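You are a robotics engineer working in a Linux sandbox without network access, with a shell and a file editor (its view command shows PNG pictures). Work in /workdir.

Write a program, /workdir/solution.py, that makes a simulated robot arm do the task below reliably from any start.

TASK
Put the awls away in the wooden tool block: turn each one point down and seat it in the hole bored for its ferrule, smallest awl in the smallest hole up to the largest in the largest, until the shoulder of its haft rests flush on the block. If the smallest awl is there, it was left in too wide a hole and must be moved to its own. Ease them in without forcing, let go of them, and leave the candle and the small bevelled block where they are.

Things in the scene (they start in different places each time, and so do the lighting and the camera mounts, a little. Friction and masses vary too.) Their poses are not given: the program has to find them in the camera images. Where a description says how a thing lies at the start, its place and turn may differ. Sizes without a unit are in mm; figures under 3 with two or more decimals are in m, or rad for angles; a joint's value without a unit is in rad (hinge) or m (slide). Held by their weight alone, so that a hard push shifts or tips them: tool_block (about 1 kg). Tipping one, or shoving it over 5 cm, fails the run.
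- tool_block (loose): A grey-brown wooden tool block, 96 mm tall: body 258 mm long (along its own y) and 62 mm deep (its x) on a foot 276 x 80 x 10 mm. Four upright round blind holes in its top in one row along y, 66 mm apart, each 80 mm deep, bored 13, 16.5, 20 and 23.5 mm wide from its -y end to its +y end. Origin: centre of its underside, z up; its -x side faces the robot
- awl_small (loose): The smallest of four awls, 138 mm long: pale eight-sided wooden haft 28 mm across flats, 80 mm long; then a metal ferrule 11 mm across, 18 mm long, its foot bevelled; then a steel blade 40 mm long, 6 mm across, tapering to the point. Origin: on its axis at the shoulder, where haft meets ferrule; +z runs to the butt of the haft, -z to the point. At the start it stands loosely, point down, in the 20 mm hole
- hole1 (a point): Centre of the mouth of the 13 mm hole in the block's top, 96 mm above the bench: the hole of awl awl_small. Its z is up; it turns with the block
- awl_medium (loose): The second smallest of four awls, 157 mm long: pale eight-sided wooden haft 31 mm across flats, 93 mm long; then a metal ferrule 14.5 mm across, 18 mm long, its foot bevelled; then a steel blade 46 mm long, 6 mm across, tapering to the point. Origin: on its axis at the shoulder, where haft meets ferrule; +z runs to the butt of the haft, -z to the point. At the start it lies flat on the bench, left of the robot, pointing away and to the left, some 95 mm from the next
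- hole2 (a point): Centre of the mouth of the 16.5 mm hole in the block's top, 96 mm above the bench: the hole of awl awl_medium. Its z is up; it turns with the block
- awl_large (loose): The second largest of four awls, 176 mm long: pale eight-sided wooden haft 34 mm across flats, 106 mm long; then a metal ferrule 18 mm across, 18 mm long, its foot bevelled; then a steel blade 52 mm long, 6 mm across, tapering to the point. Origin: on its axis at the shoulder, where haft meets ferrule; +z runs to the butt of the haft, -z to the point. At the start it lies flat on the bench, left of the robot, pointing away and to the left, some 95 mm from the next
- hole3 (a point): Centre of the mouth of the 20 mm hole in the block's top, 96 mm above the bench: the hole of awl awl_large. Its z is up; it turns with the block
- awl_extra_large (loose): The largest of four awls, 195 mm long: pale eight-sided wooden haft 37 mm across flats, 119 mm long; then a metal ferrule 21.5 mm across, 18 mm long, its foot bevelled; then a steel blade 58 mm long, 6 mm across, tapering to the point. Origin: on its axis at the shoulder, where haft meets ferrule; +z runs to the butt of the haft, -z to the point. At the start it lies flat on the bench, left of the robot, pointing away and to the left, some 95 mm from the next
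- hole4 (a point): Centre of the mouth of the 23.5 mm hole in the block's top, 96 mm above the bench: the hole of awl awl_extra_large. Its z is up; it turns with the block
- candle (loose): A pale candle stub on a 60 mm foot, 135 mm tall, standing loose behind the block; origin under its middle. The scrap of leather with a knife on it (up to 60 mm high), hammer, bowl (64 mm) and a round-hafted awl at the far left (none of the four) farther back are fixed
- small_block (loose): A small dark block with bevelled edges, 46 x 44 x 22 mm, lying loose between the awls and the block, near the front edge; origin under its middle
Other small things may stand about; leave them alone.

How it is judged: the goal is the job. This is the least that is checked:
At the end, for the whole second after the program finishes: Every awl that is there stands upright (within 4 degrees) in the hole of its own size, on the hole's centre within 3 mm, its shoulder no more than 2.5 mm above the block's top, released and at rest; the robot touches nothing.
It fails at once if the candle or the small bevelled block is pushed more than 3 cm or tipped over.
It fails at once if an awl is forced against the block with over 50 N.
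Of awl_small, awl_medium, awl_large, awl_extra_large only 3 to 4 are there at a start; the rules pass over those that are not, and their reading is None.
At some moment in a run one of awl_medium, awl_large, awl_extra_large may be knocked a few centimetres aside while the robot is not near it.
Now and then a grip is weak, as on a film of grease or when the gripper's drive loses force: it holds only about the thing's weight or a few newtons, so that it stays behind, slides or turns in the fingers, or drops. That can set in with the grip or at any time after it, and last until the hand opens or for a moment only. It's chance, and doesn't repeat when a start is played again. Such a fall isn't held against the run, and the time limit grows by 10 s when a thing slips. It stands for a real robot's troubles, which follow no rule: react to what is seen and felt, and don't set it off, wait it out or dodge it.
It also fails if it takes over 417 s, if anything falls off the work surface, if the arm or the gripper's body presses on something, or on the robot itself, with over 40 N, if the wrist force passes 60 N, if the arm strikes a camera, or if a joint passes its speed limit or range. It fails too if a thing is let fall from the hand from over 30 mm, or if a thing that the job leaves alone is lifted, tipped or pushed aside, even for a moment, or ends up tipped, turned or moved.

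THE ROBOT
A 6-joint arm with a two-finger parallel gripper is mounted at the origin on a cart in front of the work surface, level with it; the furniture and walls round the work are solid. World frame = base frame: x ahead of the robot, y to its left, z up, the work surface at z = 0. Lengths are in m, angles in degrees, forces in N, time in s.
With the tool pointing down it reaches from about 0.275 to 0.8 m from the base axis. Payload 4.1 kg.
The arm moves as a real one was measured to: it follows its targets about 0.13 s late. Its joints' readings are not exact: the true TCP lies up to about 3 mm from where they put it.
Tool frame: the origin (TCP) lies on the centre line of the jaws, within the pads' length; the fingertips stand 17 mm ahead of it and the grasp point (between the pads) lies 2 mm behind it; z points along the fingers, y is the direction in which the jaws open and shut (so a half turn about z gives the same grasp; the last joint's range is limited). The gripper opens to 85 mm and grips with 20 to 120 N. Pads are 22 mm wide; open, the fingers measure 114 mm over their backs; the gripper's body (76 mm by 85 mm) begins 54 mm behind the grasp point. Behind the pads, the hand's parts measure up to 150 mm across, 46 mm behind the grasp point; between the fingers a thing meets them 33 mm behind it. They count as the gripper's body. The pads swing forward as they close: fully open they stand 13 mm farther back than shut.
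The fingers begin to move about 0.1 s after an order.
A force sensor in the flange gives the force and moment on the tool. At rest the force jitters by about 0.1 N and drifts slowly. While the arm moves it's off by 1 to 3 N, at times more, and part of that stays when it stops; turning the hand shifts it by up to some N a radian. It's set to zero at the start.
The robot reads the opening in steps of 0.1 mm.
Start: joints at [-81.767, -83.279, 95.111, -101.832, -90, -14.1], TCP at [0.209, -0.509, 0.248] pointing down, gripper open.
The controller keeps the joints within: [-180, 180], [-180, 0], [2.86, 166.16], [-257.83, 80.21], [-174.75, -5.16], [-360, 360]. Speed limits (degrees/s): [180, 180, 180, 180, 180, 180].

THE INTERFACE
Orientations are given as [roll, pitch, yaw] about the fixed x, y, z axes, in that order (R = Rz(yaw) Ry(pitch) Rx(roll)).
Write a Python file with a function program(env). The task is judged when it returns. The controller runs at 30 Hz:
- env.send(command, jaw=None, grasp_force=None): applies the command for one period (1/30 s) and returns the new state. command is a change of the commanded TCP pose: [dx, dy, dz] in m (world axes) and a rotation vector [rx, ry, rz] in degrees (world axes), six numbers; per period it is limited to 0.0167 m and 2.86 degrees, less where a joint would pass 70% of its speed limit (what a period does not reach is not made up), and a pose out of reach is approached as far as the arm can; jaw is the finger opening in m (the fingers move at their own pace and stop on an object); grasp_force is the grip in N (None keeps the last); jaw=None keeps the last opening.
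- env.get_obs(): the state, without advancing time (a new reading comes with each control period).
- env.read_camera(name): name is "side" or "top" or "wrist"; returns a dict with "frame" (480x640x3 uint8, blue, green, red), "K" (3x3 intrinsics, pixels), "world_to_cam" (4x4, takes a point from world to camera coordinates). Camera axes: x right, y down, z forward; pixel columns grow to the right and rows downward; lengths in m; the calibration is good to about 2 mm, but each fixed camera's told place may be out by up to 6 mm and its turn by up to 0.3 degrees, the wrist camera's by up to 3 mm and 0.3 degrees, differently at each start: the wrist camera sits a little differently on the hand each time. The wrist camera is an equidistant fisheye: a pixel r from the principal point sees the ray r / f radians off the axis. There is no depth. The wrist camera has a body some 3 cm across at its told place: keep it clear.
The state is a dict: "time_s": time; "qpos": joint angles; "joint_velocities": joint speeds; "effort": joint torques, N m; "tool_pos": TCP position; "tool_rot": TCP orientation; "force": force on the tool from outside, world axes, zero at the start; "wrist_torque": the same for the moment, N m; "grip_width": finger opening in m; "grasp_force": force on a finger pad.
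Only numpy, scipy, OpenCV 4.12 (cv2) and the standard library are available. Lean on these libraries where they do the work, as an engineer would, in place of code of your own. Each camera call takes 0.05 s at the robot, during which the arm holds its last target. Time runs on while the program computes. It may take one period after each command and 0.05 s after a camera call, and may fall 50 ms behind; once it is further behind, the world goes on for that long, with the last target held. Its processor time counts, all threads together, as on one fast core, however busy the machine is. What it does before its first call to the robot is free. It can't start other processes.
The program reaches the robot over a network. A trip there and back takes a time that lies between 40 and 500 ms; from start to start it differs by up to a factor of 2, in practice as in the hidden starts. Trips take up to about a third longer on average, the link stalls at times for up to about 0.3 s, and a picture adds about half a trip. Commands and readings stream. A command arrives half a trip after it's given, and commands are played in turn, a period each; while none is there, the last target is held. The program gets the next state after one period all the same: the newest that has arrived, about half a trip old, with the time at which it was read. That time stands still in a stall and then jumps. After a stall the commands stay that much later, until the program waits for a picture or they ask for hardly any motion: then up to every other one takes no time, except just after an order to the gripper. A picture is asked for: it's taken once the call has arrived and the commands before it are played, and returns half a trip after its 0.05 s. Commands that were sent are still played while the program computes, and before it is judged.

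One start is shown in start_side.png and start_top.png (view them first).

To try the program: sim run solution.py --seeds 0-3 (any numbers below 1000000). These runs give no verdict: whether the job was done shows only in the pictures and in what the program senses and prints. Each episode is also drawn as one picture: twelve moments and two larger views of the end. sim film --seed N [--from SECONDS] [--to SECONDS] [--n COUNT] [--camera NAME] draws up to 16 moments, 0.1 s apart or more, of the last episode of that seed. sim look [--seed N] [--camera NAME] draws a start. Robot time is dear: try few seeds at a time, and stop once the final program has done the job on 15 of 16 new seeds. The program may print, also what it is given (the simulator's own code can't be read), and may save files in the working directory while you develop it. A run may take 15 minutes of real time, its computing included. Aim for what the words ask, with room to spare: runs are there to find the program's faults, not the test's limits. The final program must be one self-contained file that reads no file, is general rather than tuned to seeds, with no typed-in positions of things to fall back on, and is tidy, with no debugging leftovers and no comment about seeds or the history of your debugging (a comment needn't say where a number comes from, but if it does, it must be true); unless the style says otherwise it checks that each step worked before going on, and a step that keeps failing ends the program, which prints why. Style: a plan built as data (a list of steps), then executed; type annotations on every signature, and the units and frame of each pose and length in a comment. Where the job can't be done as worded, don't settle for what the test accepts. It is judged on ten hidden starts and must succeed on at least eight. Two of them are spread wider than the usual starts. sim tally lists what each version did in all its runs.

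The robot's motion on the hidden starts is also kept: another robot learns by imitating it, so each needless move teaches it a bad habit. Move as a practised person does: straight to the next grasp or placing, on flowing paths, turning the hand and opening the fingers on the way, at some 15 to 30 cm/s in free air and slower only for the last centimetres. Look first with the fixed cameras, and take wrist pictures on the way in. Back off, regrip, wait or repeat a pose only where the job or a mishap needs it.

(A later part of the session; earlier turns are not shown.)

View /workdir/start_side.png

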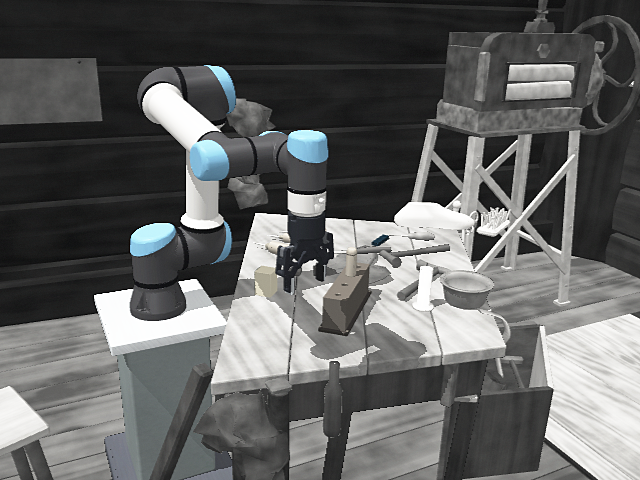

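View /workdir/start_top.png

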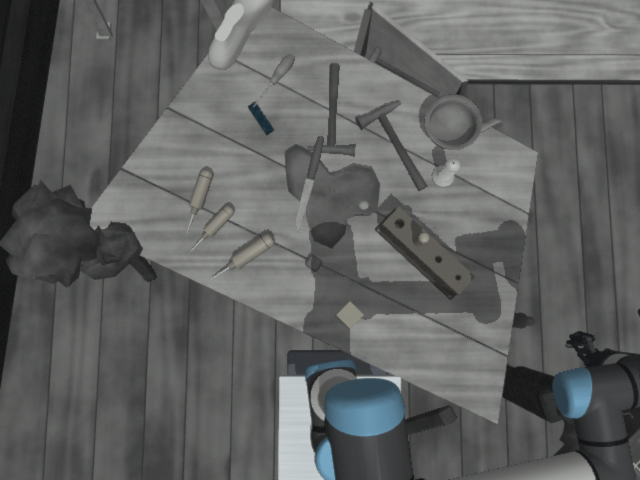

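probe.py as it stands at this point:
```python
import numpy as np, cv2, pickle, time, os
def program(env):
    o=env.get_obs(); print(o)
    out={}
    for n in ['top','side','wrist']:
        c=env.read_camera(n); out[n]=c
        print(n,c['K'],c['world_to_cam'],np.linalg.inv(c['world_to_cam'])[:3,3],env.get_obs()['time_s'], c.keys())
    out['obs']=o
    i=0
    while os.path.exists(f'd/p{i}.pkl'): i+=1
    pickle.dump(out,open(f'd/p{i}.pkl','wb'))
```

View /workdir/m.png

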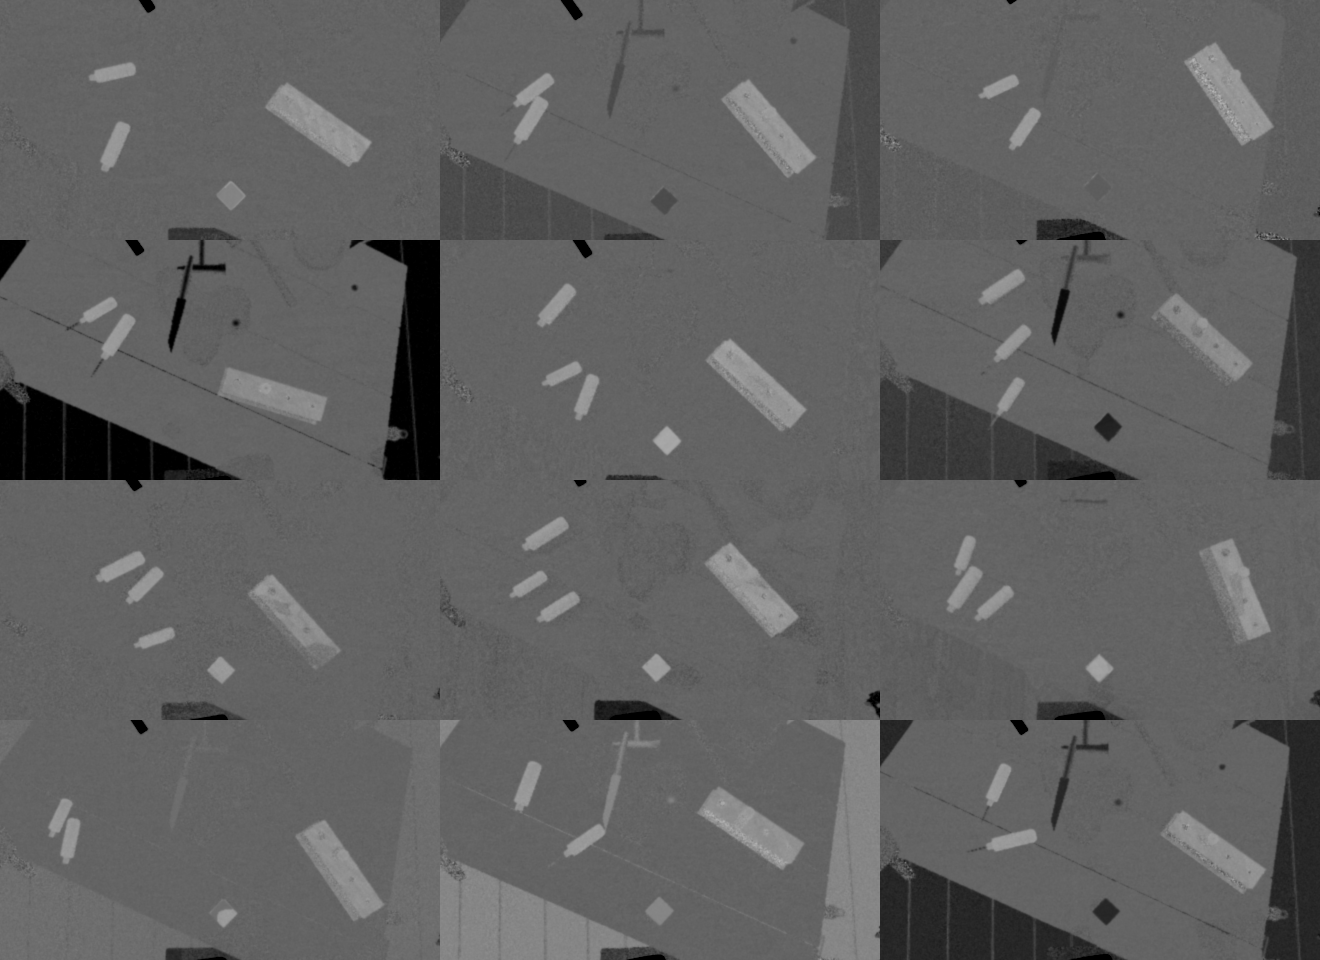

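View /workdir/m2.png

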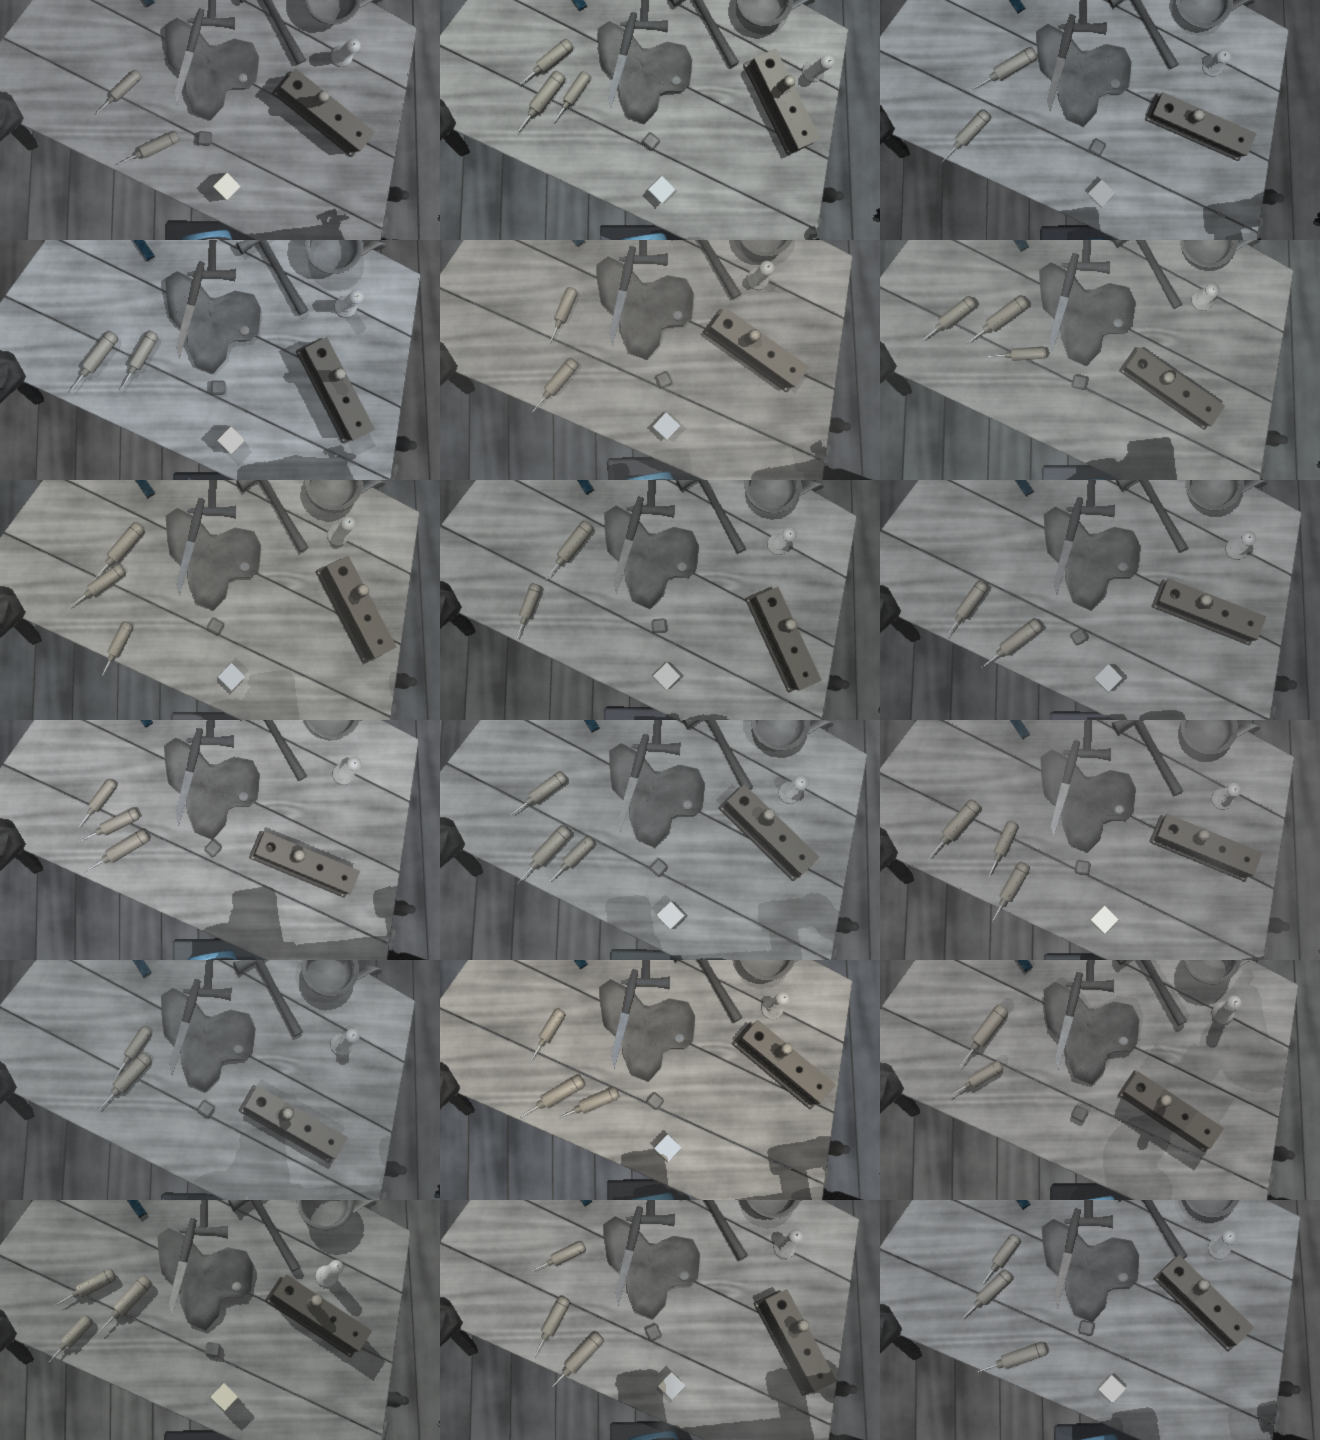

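```bash
cd /workdir; cat > t2.py <<'E'
import pickle,numpy as np,cv2
from scipy.spatial.transform import Rotation as Ro
d=pickle.load(open('d/p0.pkl','rb'))
DH=[(0.1625,0,90),(0,-0.425,0),(0,-0.3922,0),(0.1333,0,90),(0.0997,0,-90),(0.0996,0,0)]
T=np.diag([-1.,-1,1,1])
for q,(dd,a,al) in zip(np.radians(d['obs']['qpos']),DH):
    al=np.radians(al);c,s=np.cos(q),np.sin(q)
    T=T@np.array([[c,-s*np.cos(al),s*np.sin(al),a*c],[s,c*np.cos(al),-c*np.sin(al),a*s],[0,np.sin(al),np.cos(al),dd],[0,0,0,1]])
H=np.eye(4);H[:3,:3]=Ro.from_euler('xyz',d['obs']['tool_rot'],degrees=True).as_matrix();H[:3,3]=d['obs']['tool_pos']
np.set_printoptions(precision=4,suppress=True)
print(np.linalg.inv(T)@H); print(np.linalg.inv(H)@np.linalg.inv(d['wrist']['world_to_cam']))
c=d['top'];W=np.linalg.inv(c['world_to_cam'])
def bp(u,v,z):
    r=W[:3,:3]@np.linalg.solve(c['K'],[u,v,1]);return W[:3,3]+r*(z-W[2,3])/r[2]
for p in [(409,218.5,.096),(453,249.5,.096),(475,265,.096),(257,189,.016),(192,203,.016),(244,242,.017),(216,308,.017),(351,315,.07),(329,275,.02),(456,186,0),(92,212,0),(499,424,0),(541,152,0)]: print(p,bp(*p))
cv2.imwrite('m.png',np.hstack([cv2.resize(d['top']['frame'][150:350,170:520],None,fx=2.4,fy=2.4),cv2.resize(d['side']['frame'][190:390,220:520],None,fx=2.4,fy=2.4)]))
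E
python3 t2.py
```

View /workdir/m.png

```text
[[ 0.      1.      0.     -0.0007]
 [-1.      0.     -0.     -0.0003]
 [-0.     -0.      1.      0.1563]
 [ 0.      0.      0.      1.    ]]
[[-0.0007 -0.959  -0.2834  0.0727]
 [ 1.     -0.0007 -0.0002 -0.0096]
 [-0.     -0.2834  0.959  -0.1252]
 [ 0.      0.      0.      1.    ]]
(409, 218.5, 0.096) [ 0.5532 -0.1688  0.096 ]
(453, 249.5, 0.096) [ 0.4755 -0.2775  0.096 ]
(475, 265, 0.096) [ 0.437  -0.3313  0.096 ]
(257, 189, 0.016) [0.6435 0.2247 0.016 ]
(192, 203, 0.016) [0.6051 0.3973 0.016 ]
(244, 242, 0.017) [0.5008 0.2564 0.017 ]
(216, 308, 0.017) [0.3275 0.326  0.017 ]
(351, 315, 0.07) [ 0.3123 -0.0242  0.07  ]
(329, 275, 0.02) [0.4142 0.0314 0.02  ]
(456, 186, 0) [ 0.6567 -0.3119  0.    ]
(92, 212, 0) [0.5826 0.6699 0.    ]
(499, 424, 0) [ 0.0316 -0.4092  0.    ]
(541, 152, 0) [ 0.7517 -0.546   0.    ]
```

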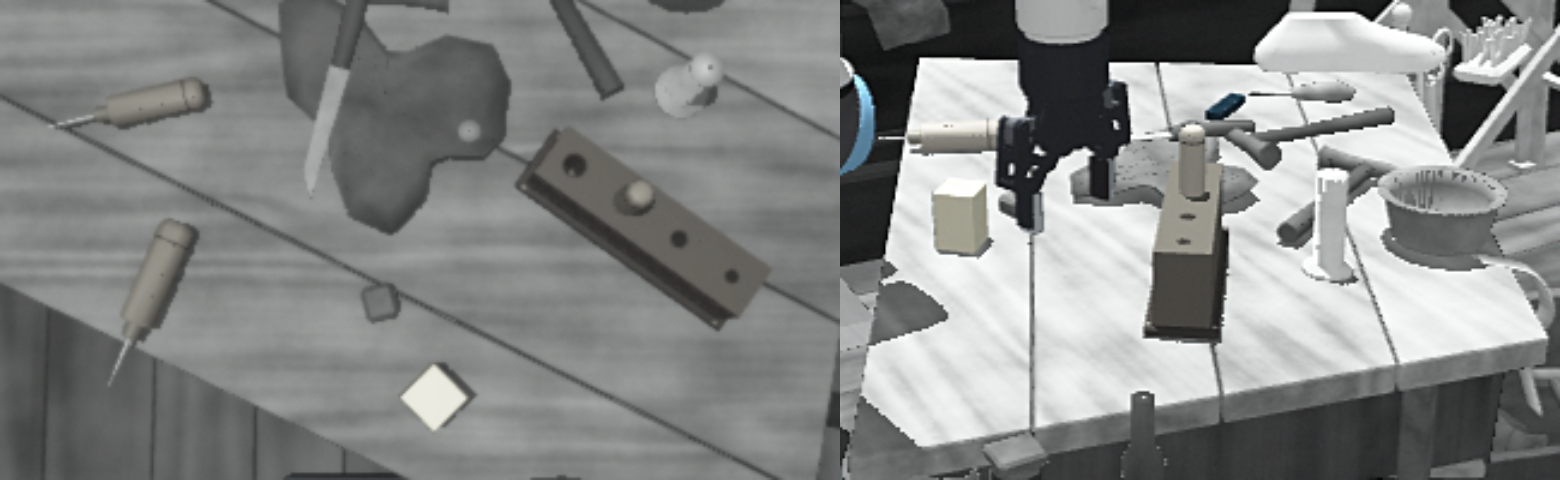

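```bash
cd /workdir; cat > probe.py <<'E'
import numpy as np, cv2, pickle, os
from scipy.spatial.transform import Rotation as Ro
def rot(p): return Ro.from_euler('xyz',p[3:],degrees=True)
class A:
    def __init__(s,env):
        s.env=env;o=env.get_obs();s.p=np.r_[o['tool_pos'],o['tool_rot']];s.p[3]%=360;s.log=[];s.pics={}
    def to(s,q,jaw=None,f=None):
        o=s.env.send(np.r_[q[:3]-s.p[:3],(rot(q)*rot(s.p).inv()).as_rotvec(degrees=True)],jaw,f);s.p=q.copy();s.log.append((q.copy(),o));return o
    def go(s,q,jaw=None,v=.25):
        q=np.array(q,float);a=s.p.copy();T=max(np.linalg.norm(q[:3]-a[:3])/v,np.linalg.norm(q[3:]-a[3:])/70)*1.6+.1;n=int(T*30)
        for i in range(1,n+1):
            o=s.to(a+(q-a)*(1-np.cos(np.pi*i/n))/2,jaw)
    def wait(s,n,jaw=None,f=None):
        for i in range(n):o=s.to(s.p,jaw,f)
        return o
    def pic(s,name,w=10):
        s.wait(w)
        s.pics[name]={n:s.env.read_camera(n) for n in ('wrist','top','side')};o=s.env.get_obs();s.pics[name]['obs']=o
        print(name,o['time_s'],np.round((o['tool_pos']-s.p[:3])*1e3,2),np.round(o['qpos']),np.round(o['force'],2),o['grip_width'],o['grasp_force'])
def program(env):
    a=A(env)
    h3=np.array([.5145,-.2232,.096]);yaw=-35.5;ex=np.array([np.cos(np.radians(yaw)),np.sin(np.radians(yaw)),0]);ey=np.array([-ex[1],ex[0],0]);ez=np.array([0,0,1.])
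    O=[180,55,yaw-180]
    a.go(np.r_[h3-ex*.07+ez*.15,O],.05);a.pic('b1')
    a.go(np.r_[h3-ex*.055+ez*.095,O],.05);a.pic('b2')
    a.go(np.r_[h3+ez*.15,O],.05);a.pic('b3')
    b=np.array([.5008,.2564,.017]);t=np.array([.3275,.326,.017]);u=(t-b)/np.linalg.norm(t-b);ps=np.degrees(np.arctan2(u[1],u[0]))-360
    g=b+u*.05;g[2]=.026;P=[180,-35,ps];z=rot(np.r_[0,0,0,P]).as_matrix()[:,2]
    a.go(np.r_[.45,.05,.25,180,10,ps]);a.go(np.r_[g-z*.1,P],.065);a.pic('a1')
    a.go(np.r_[g-z*.06,P]);a.pic('a2')
    a.go(np.r_[g,P],v=.05);a.pic('a3')
    a.wait(25,0.0,60);a.pic('a4')
    a.go(np.r_[g+ez*.12,P]);a.pic('a5')
    h4=h3+ey*.066
    a.go(np.r_[h4+ez*.19-ex*.04,O]);a.pic('h1')
    a.go(np.r_[h4+ez*.17,O]);a.pic('h2')
    pickle.dump((a.pics,a.log),open('d/probe1.pkl','wb'))
E
sim run probe.py --seeds 0; python3 -c "
import pickle,cv2,numpy as np
p,l=pickle.load(open('d/probe1.pkl','rb'))
I=[p[k]['wrist']['frame'] for k in ['b1','b2','b3','a1','a2','a4','a5','h1','h2']]
cv2.imwrite('m.png',np.vstack([np.hstack(I[k:k+3]) for k in range(0,9,3)]))"
```

View /workdir/m.png

```text
seed 0: ran (32.25 s)
  peaks (forces smoothed over 0.04 s; joint_speed as a share of its limit): {'wrist_N': 6.38, 'joint_speed': 0.54}
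  printed:
    b1 5.0667 [ 0.   -0.    0.01] [ -39. -101.  144. -188.  -87.  178.] [-1.26 -9.94  3.96] 0.050024 0.0
    b2 7.0083 [0. 0. 0.] [ -39.  -89.  147. -203.  -87.  178.] [ -0.4  -10.06   4.31] 0.050024 0.0
    b3 9.025 [-0. -0. -0.] [ -38.  -90.  135. -190.  -88.  178.] [-0.65 -9.75  4.02] 0.050024 0.0
    a1 14.075 [-0.  0.  0.] [  6. -59.  83. -82. -75. 203.] [  1.03 -10.39  -2.73] 0.064972 0.0
    a2 15.9333 [-0.01  0.    0.  ] [  7. -60.  89. -88. -74. 204.] [  1.54 -10.    -2.21] 0.064972 0.0
    a3 19.3833 [ 0. -0.  0.] [  8. -59.  96. -96. -73. 205.] [  0.95 -10.13  -2.52] 0.064972 0.0
    a4 21.725 [0.16 0.04 0.24] [  8. -59.  96. -96. -73. 205.] [  1.74 -10.28   1.79] 0.035668 60.09803248925891
    a5 24.0583 [-0.01 -0.03 -0.09] [  8. -67.  89. -81. -73. 205.] [ 0.47 -9.54 -5.29] 0.035668 59.78634566348774
    h1 28.7833 [-0.04  0.02 -0.25] [ -26.  -97.  133. -181.  -97.  185.] [-1.17 -9.42  2.16] 0.035668 59.906399715764564
    h2 30.8417 [-0.05  0.02 -0.25] [ -27.  -89.  130. -186.  -97.  185.] [-0.65 -9.29  2.34] 0.035668 59.909597077585204
seed 0 drawn, picture: /workdir/pics/film_2_0.png
1 run
```

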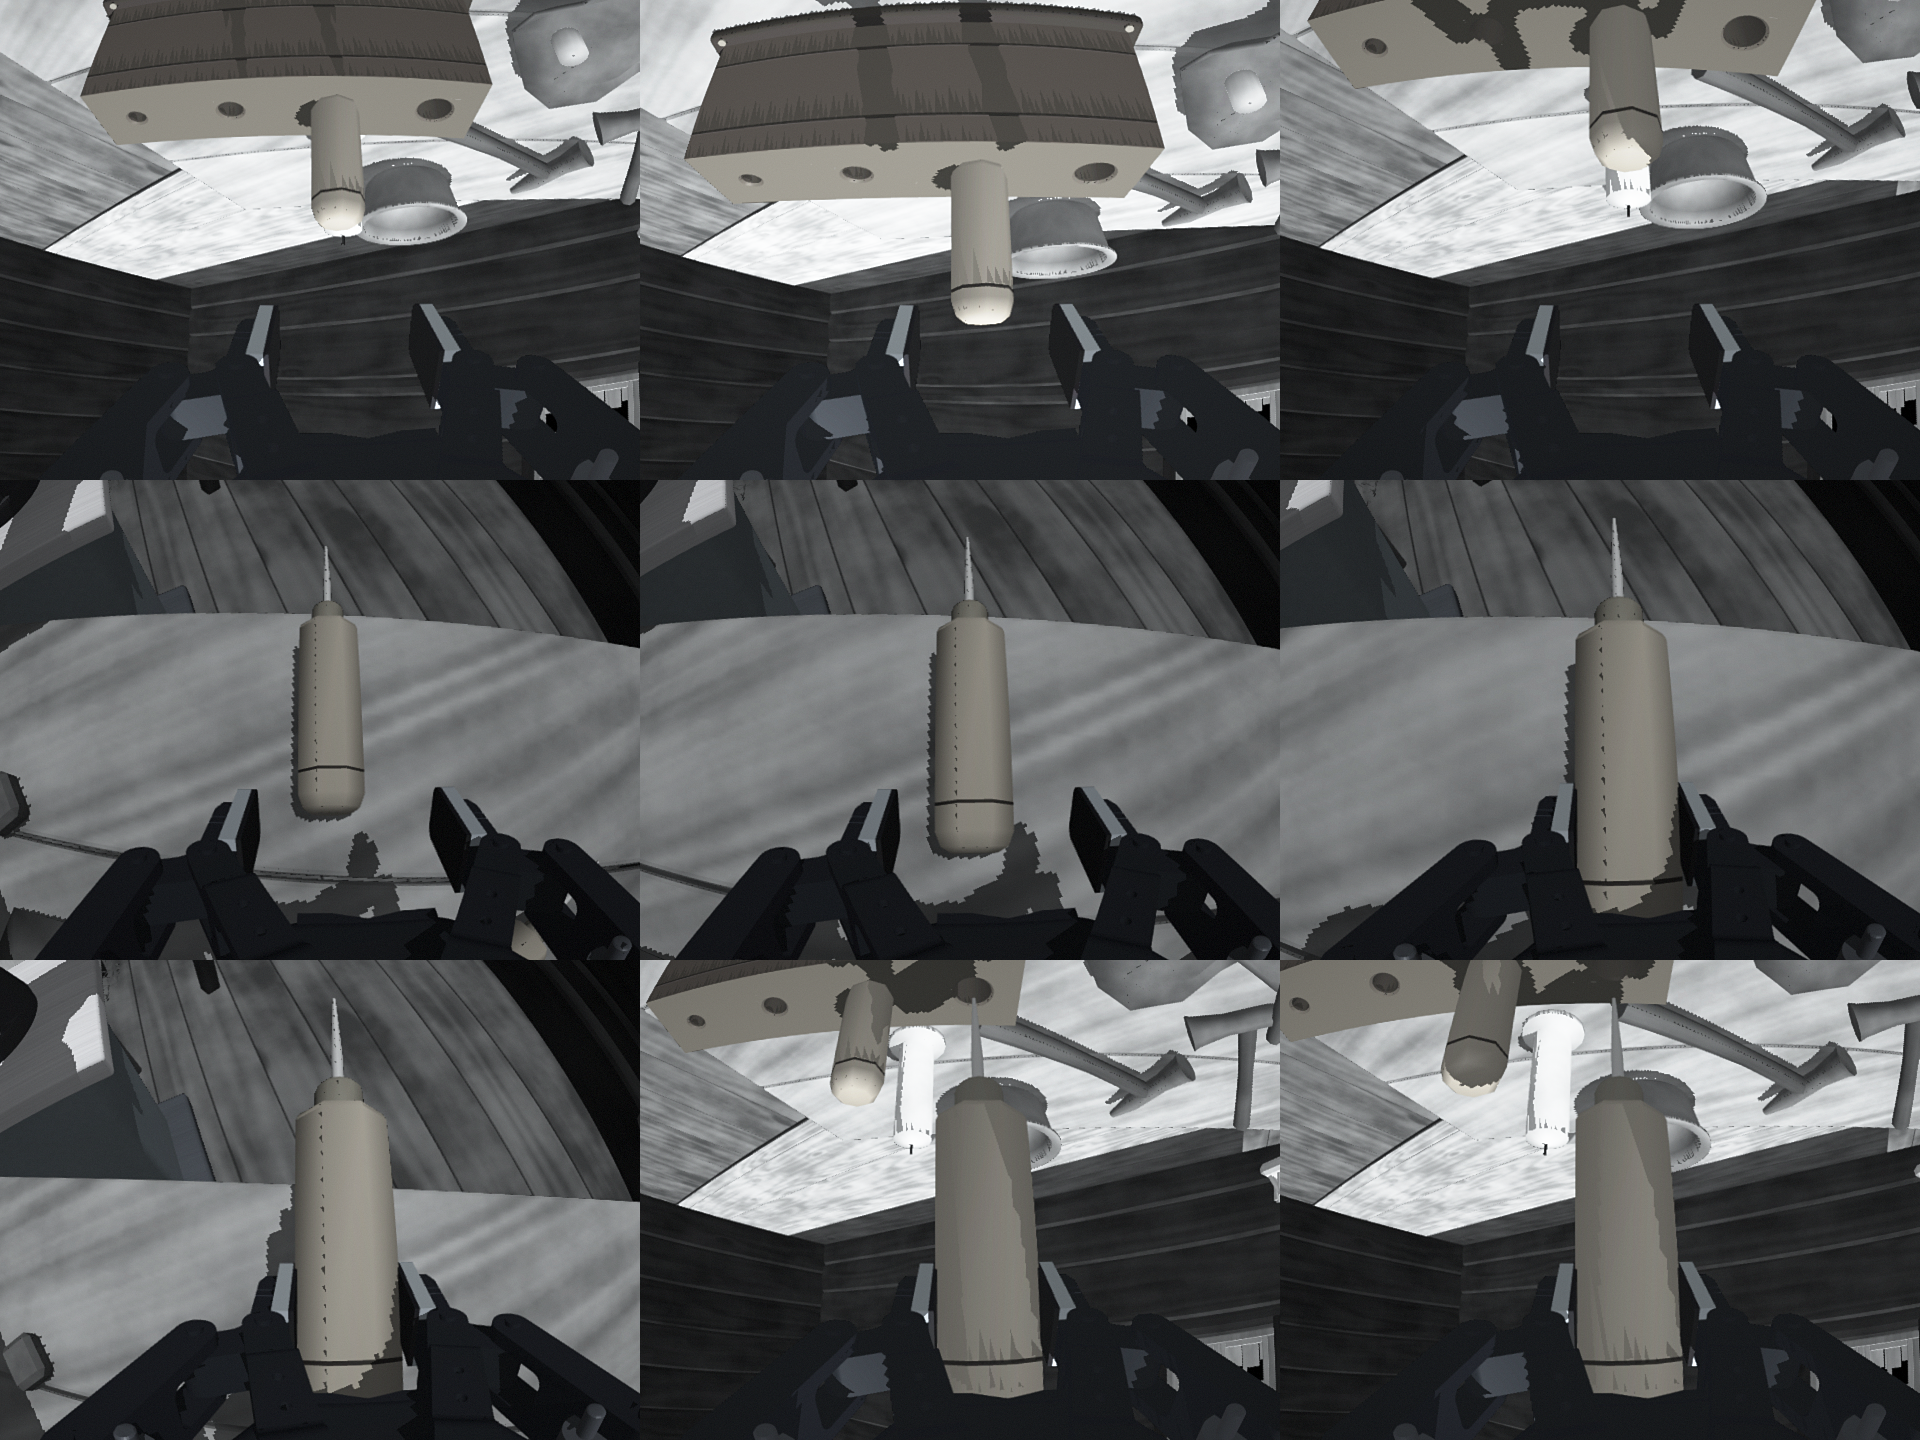

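```bash
cd /workdir; python3 -c "
import pickle,cv2,numpy as np
p,l=pickle.load(open('d/probe1.pkl','rb'))
def ch(f):
    f=cv2.GaussianBlur(f.astype(np.float32),(0,0),0.7)
    c=np.log((f[...,2]+2)/(f[...,0]+2));c-=np.median(c)
    return np.clip(100+c*600,0,255).astype(np.uint8)
I=[ch(p[k]['wrist']['frame']) for k in ['b1','b2','a1','a5','h1','h2']]
cv2.imwrite('m.png',np.vstack([np.hstack(I[k:k+3]) for k in range(0,6,3)]))
z=lambda k,x,y:cv2.resize(p[k]['wrist']['frame'][y:y+180,x:x+150],None,fx=4,fy=4,interpolation=cv2.INTER_NEAREST)
cv2.imwrite('m2.png',np.vstack([np.hstack([z('a5',265,20),z('h1',265,0),z('a2',260,230)]),np.hstack([z('b2',270,150),z('b3',410,0),z('b2',90,90)])]))
"
```

View /workdir/m.png

View /workdir/m2.png

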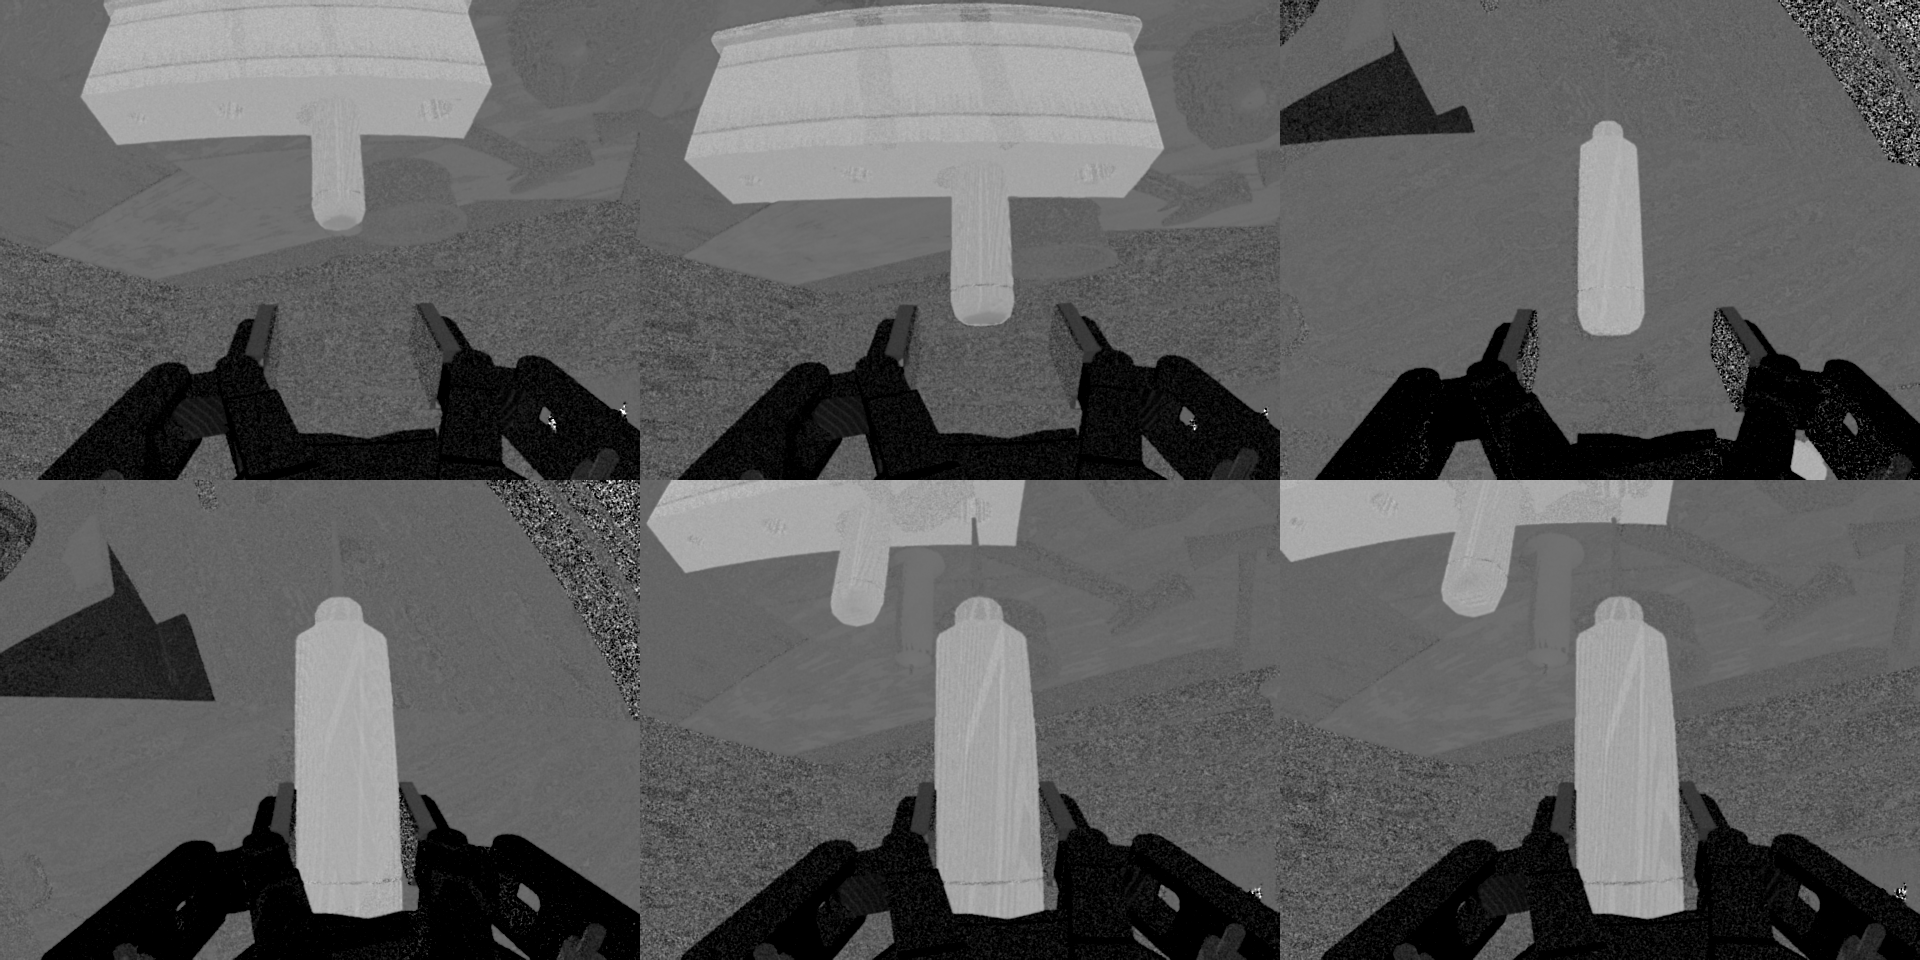

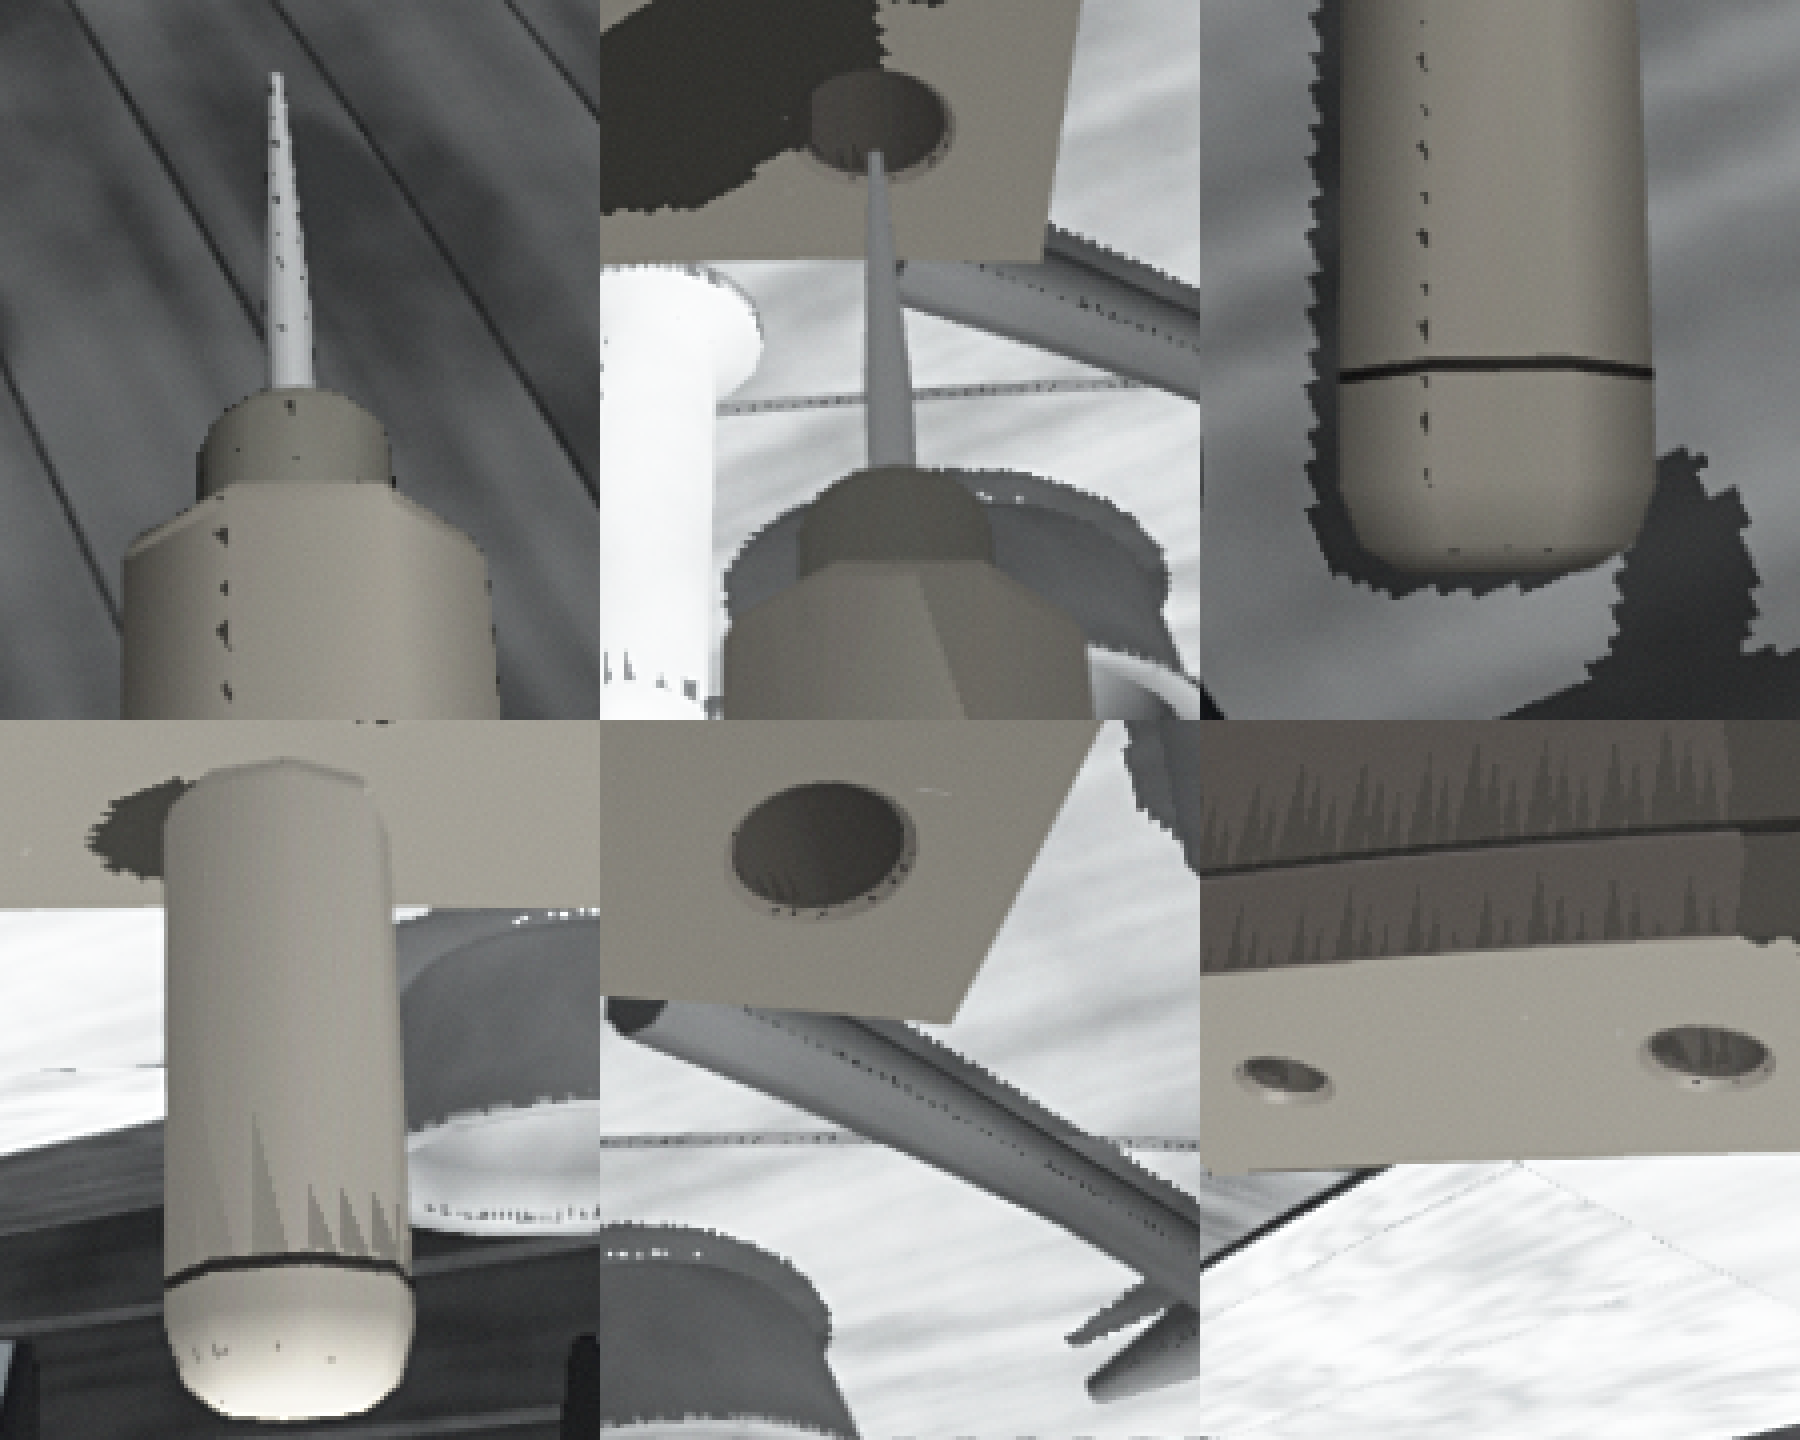

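```bash
cd /workdir; cat > meas.py <<'E'
import pickle,cv2,numpy as np
from scipy.spatial.transform import Rotation as Ro
np.set_printoptions(precision=1,suppress=True)
p,l=pickle.load(open('d/probe1.pkl','rb'))
def proj(c,P):
    Q=P@c['world_to_cam'][:3,:3].T+c['world_to_cam'][:3,3];r=np.hypot(Q[:,0],Q[:,1]);return Q[:,:2]*(np.arctan2(r,Q[:,2])/r)[:,None]*c['K'][0,0]+c['K'][:2,2]
out=[]
for k,x in [('a1',.011),('b2',.011),('a1',.007)]:
    o=p[k]['obs'];R=Ro.from_euler('xyz',o['tool_rot'],degrees=True).as_matrix()
    y,z=np.meshgrid(np.arange(-80,80,.125),np.arange(30,-50,-.125));P=np.stack([y*0+x,y/1e3,z/1e3],-1).reshape(-1,3)@R.T+o['tool_pos']
    uv=proj(p[k]['wrist'],P).reshape(*y.shape,2).astype(np.float32)
    im=cv2.remap(p[k]['wrist']['frame'],uv,None,cv2.INTER_LINEAR);im=(255*(im/255)**.5).astype(np.uint8)
    for i in range(0,1280,80): im[::4,i]=(0,0,255)
    for i in range(0,640,80): im[i,::4]=(0,0,255)
    out.append(im)
cv2.imwrite('m.png',np.vstack(out[:2]))
for q,o in l[::12]: print(round(o['time_s'],2),(o['tool_pos']-q[:3])*1e3,o['force'],o['wrist_torque']*100,round(o['grip_width']*1e3,1),round(o['grasp_force']))
E
python3 meas.py
```

View /workdir/m.png

```text
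0.0 [-0.  -0.1  0. ] [0. 0. 0.] [-0.  -0.1  0. ] 85.4 0
0.32 [ -7.8 -10.3   0.1] [-0.8 -0.7  0.5] [-4.4  2.6 -0.9] 73.3 0
0.73 [-19.6 -25.7   0.2] [-0.4 -0.6 -0.6] [-6.5 -2.2  0.1] 50.0 0
1.13 [-29.1 -38.3   0.2] [ 2.   0.2 -0.1] [-23.7  -4.1  -0.9] 50.0 0
1.52 [-36.1 -47.5   0.2] [ 1.9 -1.6  1.8] [-48.    0.   -3.4] 50.0 0
1.92 [-39.2 -51.6   0.2] [ 5.5 -4.4  2.4] [-63.   24.8  -7.3] 50.0 0
2.33 [-36.1 -48.    0.2] [ 3.9 -5.9  3. ] [-60.   66.4 -12.4] 50.0 0
2.73 [-29.8 -40.1  -0.1] [ 3.3 -8.1  1.2] [-30.6  94.7 -17.8] 50.0 0
3.12 [-20.2 -27.   -0.7] [ 1.  -9.9  2.8] [  7.9 108.4 -17.7] 50.0 0
3.52 [ -8.2 -11.   -0.3] [ 0.6 -9.7  2.9] [ 38.6 106.4 -14.8] 50.0 0
3.92 [-0.2 -0.2 -0.1] [-1.2 -9.9  3.7] [ 48.3 104.3 -16.7] 50.0 0
5.47 [-11.1   8.   50.6] [-1.7 -9.6  5.5] [ 42.8  96.9 -17.8] 50.0 0
7.03 [-0.4  0.3 -0.5] [ -0.3 -10.2   4.1] [ 47.  102.9 -17.4] 50.0 0
7.44 [-35.3  25.2 -43.7] [-1.9 -8.6  2.2] [ 57.9 116.4 -17.2] 50.0 0
7.83 [-4.3  3.  -5.2] [ 0.  -9.5  5.1] [ 39.6  90.4 -17.6] 50.0 0
9.38 [  4.9 -20.8  -0.4] [-0.3 -9.6  3.6] [ 48.4 104.1 -18.6] 50.0 0
9.78 [ 15.7 -66.2  -1.2] [  0.1 -11.    3.4] [ 35.4 101.  -20.6] 50.0 0
10.17 [ 20.9 -86.2  -1.4] [-0.2 -8.9  1.8] [ 18.8  83.4 -12.4] 50.0 0
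10.58 [ 15.6 -63.5  -1. ] [  1.3 -11.1   3. ] [-6.5 54.  -4.1] 50.0 0
10.97 [  4.7 -20.4   0.3] [  2.8 -10.1   0.6] [-18.7  25.9   2.2] 50.0 0
11.37 [ -9.5 -33.8  23.5] [  1.  -11.4   1.1] [-31.1  22.8   1.8] 63.0 0
11.78 [-18.3 -65.1  45.6] [  1.8 -11.8   1.1] [-36.9  -2.7   7.3] 65.0 0
12.18 [-17.1 -61.5  43.1] [  2.6 -10.4  -0.5] [-46.8 -46.8  15.6] 65.0 0
12.57 [ -7.8 -28.   19.5] [ 1.5 -8.3 -2.5] [-54.5 -85.4  18. ] 65.0 0
14.12 [ 0.5 -0.2  0.8] [  1.2 -10.8  -2.4] [-62.5 -96.1  24.8] 65.0 0
14.51 [16.5 -6.5 25.1] [ 1.4 -9.9 -0.6] [-62.1 -94.5  23.5] 65.0 0
16.1 [ 0.5 -0.2  0.8] [  1.7 -10.   -2.2] [-61.9 -96.5  23.7] 65.0 0
16.48 [ 5.1 -2.   7.8] [ 1.6 -9.4 -2.7] [-60.4 -97.6  24. ] 65.0 0
16.89 [ 8.8 -3.5 13.6] [  2.4 -10.7  -2.3] [-62.4 -96.6  25.7] 65.0 0
17.27 [ 9.5 -3.8 14.6] [  1.9 -10.3  -2.7] [-63.4 -98.2  24.9] 65.0 0
17.67 [ 6.4 -2.6  9.9] [-0.  -9.8 -2.7] [-61.3 -94.4  24.1] 65.0 0
18.09 [ 1.  -0.4  1.5] [ 0.8 -9.9 -2. ] [-60.2 -96.5  23.5] 65.0 0
19.6 [-0. -0.  0.] [  1.3 -10.5  -2.7] [-62.4 -97.1  24.7] 65.0 0
20.02 [0.2 0.  0.2] [  1.3 -10.2   1.7] [-43.4 -49.2  23.5] 35.7 60
20.44 [0.2 0.  0.2] [  1.7 -10.    1.5] [-43.4 -50.1  22.7] 35.7 60
21.99 [  0.2   0.  -25.7] [  1.9 -10.2   0.5] [-43.4 -67.6  20.4] 35.7 60
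22.38 [  0.2   0.  -73.7] [ 1.3 -8.8 -3.4] [ -62.5 -109.2   21.7] 35.7 60
22.79 [  0.2   0.  -35.8] [ 1.2 -9.3 -5.1] [ -67.1 -119.3   21.9] 35.7 60
24.41 [-1.3  8.3 -2.9] [ 0.4 -9.1 -5.1] [ -70.4 -122.4   23. ] 35.7 60
24.77 [ -6.6  42.4 -14.3] [ 0.4 -9.  -4.6] [ -63.8 -118.9   18.4] 35.7 60
25.22 [-10.3  66.1 -22.2] [  2.4 -11.   -2.3] [-59.2 -85.2  16.9] 35.7 60
25.61 [-12.7  82.5 -27.6] [  2.3 -11.   -3.7] [-44.3 -36.   10.6] 35.7 60
26.02 [-12.3  81.2 -27.3] [  0.3 -11.   -0.5] [-16.8  25.9   3.3] 35.7 60
26.41 [-10.3  68.9 -23.3] [  2.  -11.6   0.7] [13.5 79.2 -6.8] 35.7 60
26.8 [ -6.5  43.8 -15. ] [ -1.3 -10.4   2.3] [ 42.4 111.1 -13.4] 35.7 60
27.21 [-1.7 10.8 -4.1] [ -1.5 -10.4   2.1] [ 59.3 127.6 -22.7] 35.7 60
28.96 [-14.   10.    8.3] [-1.  -9.4  1.9] [ 69.6 133.1 -18.2] 35.7 60
29.34 [-14.6  10.5   9.2] [-0.9 -8.7  3.7] [ 66.4 129.5 -17.6] 35.7 60
```

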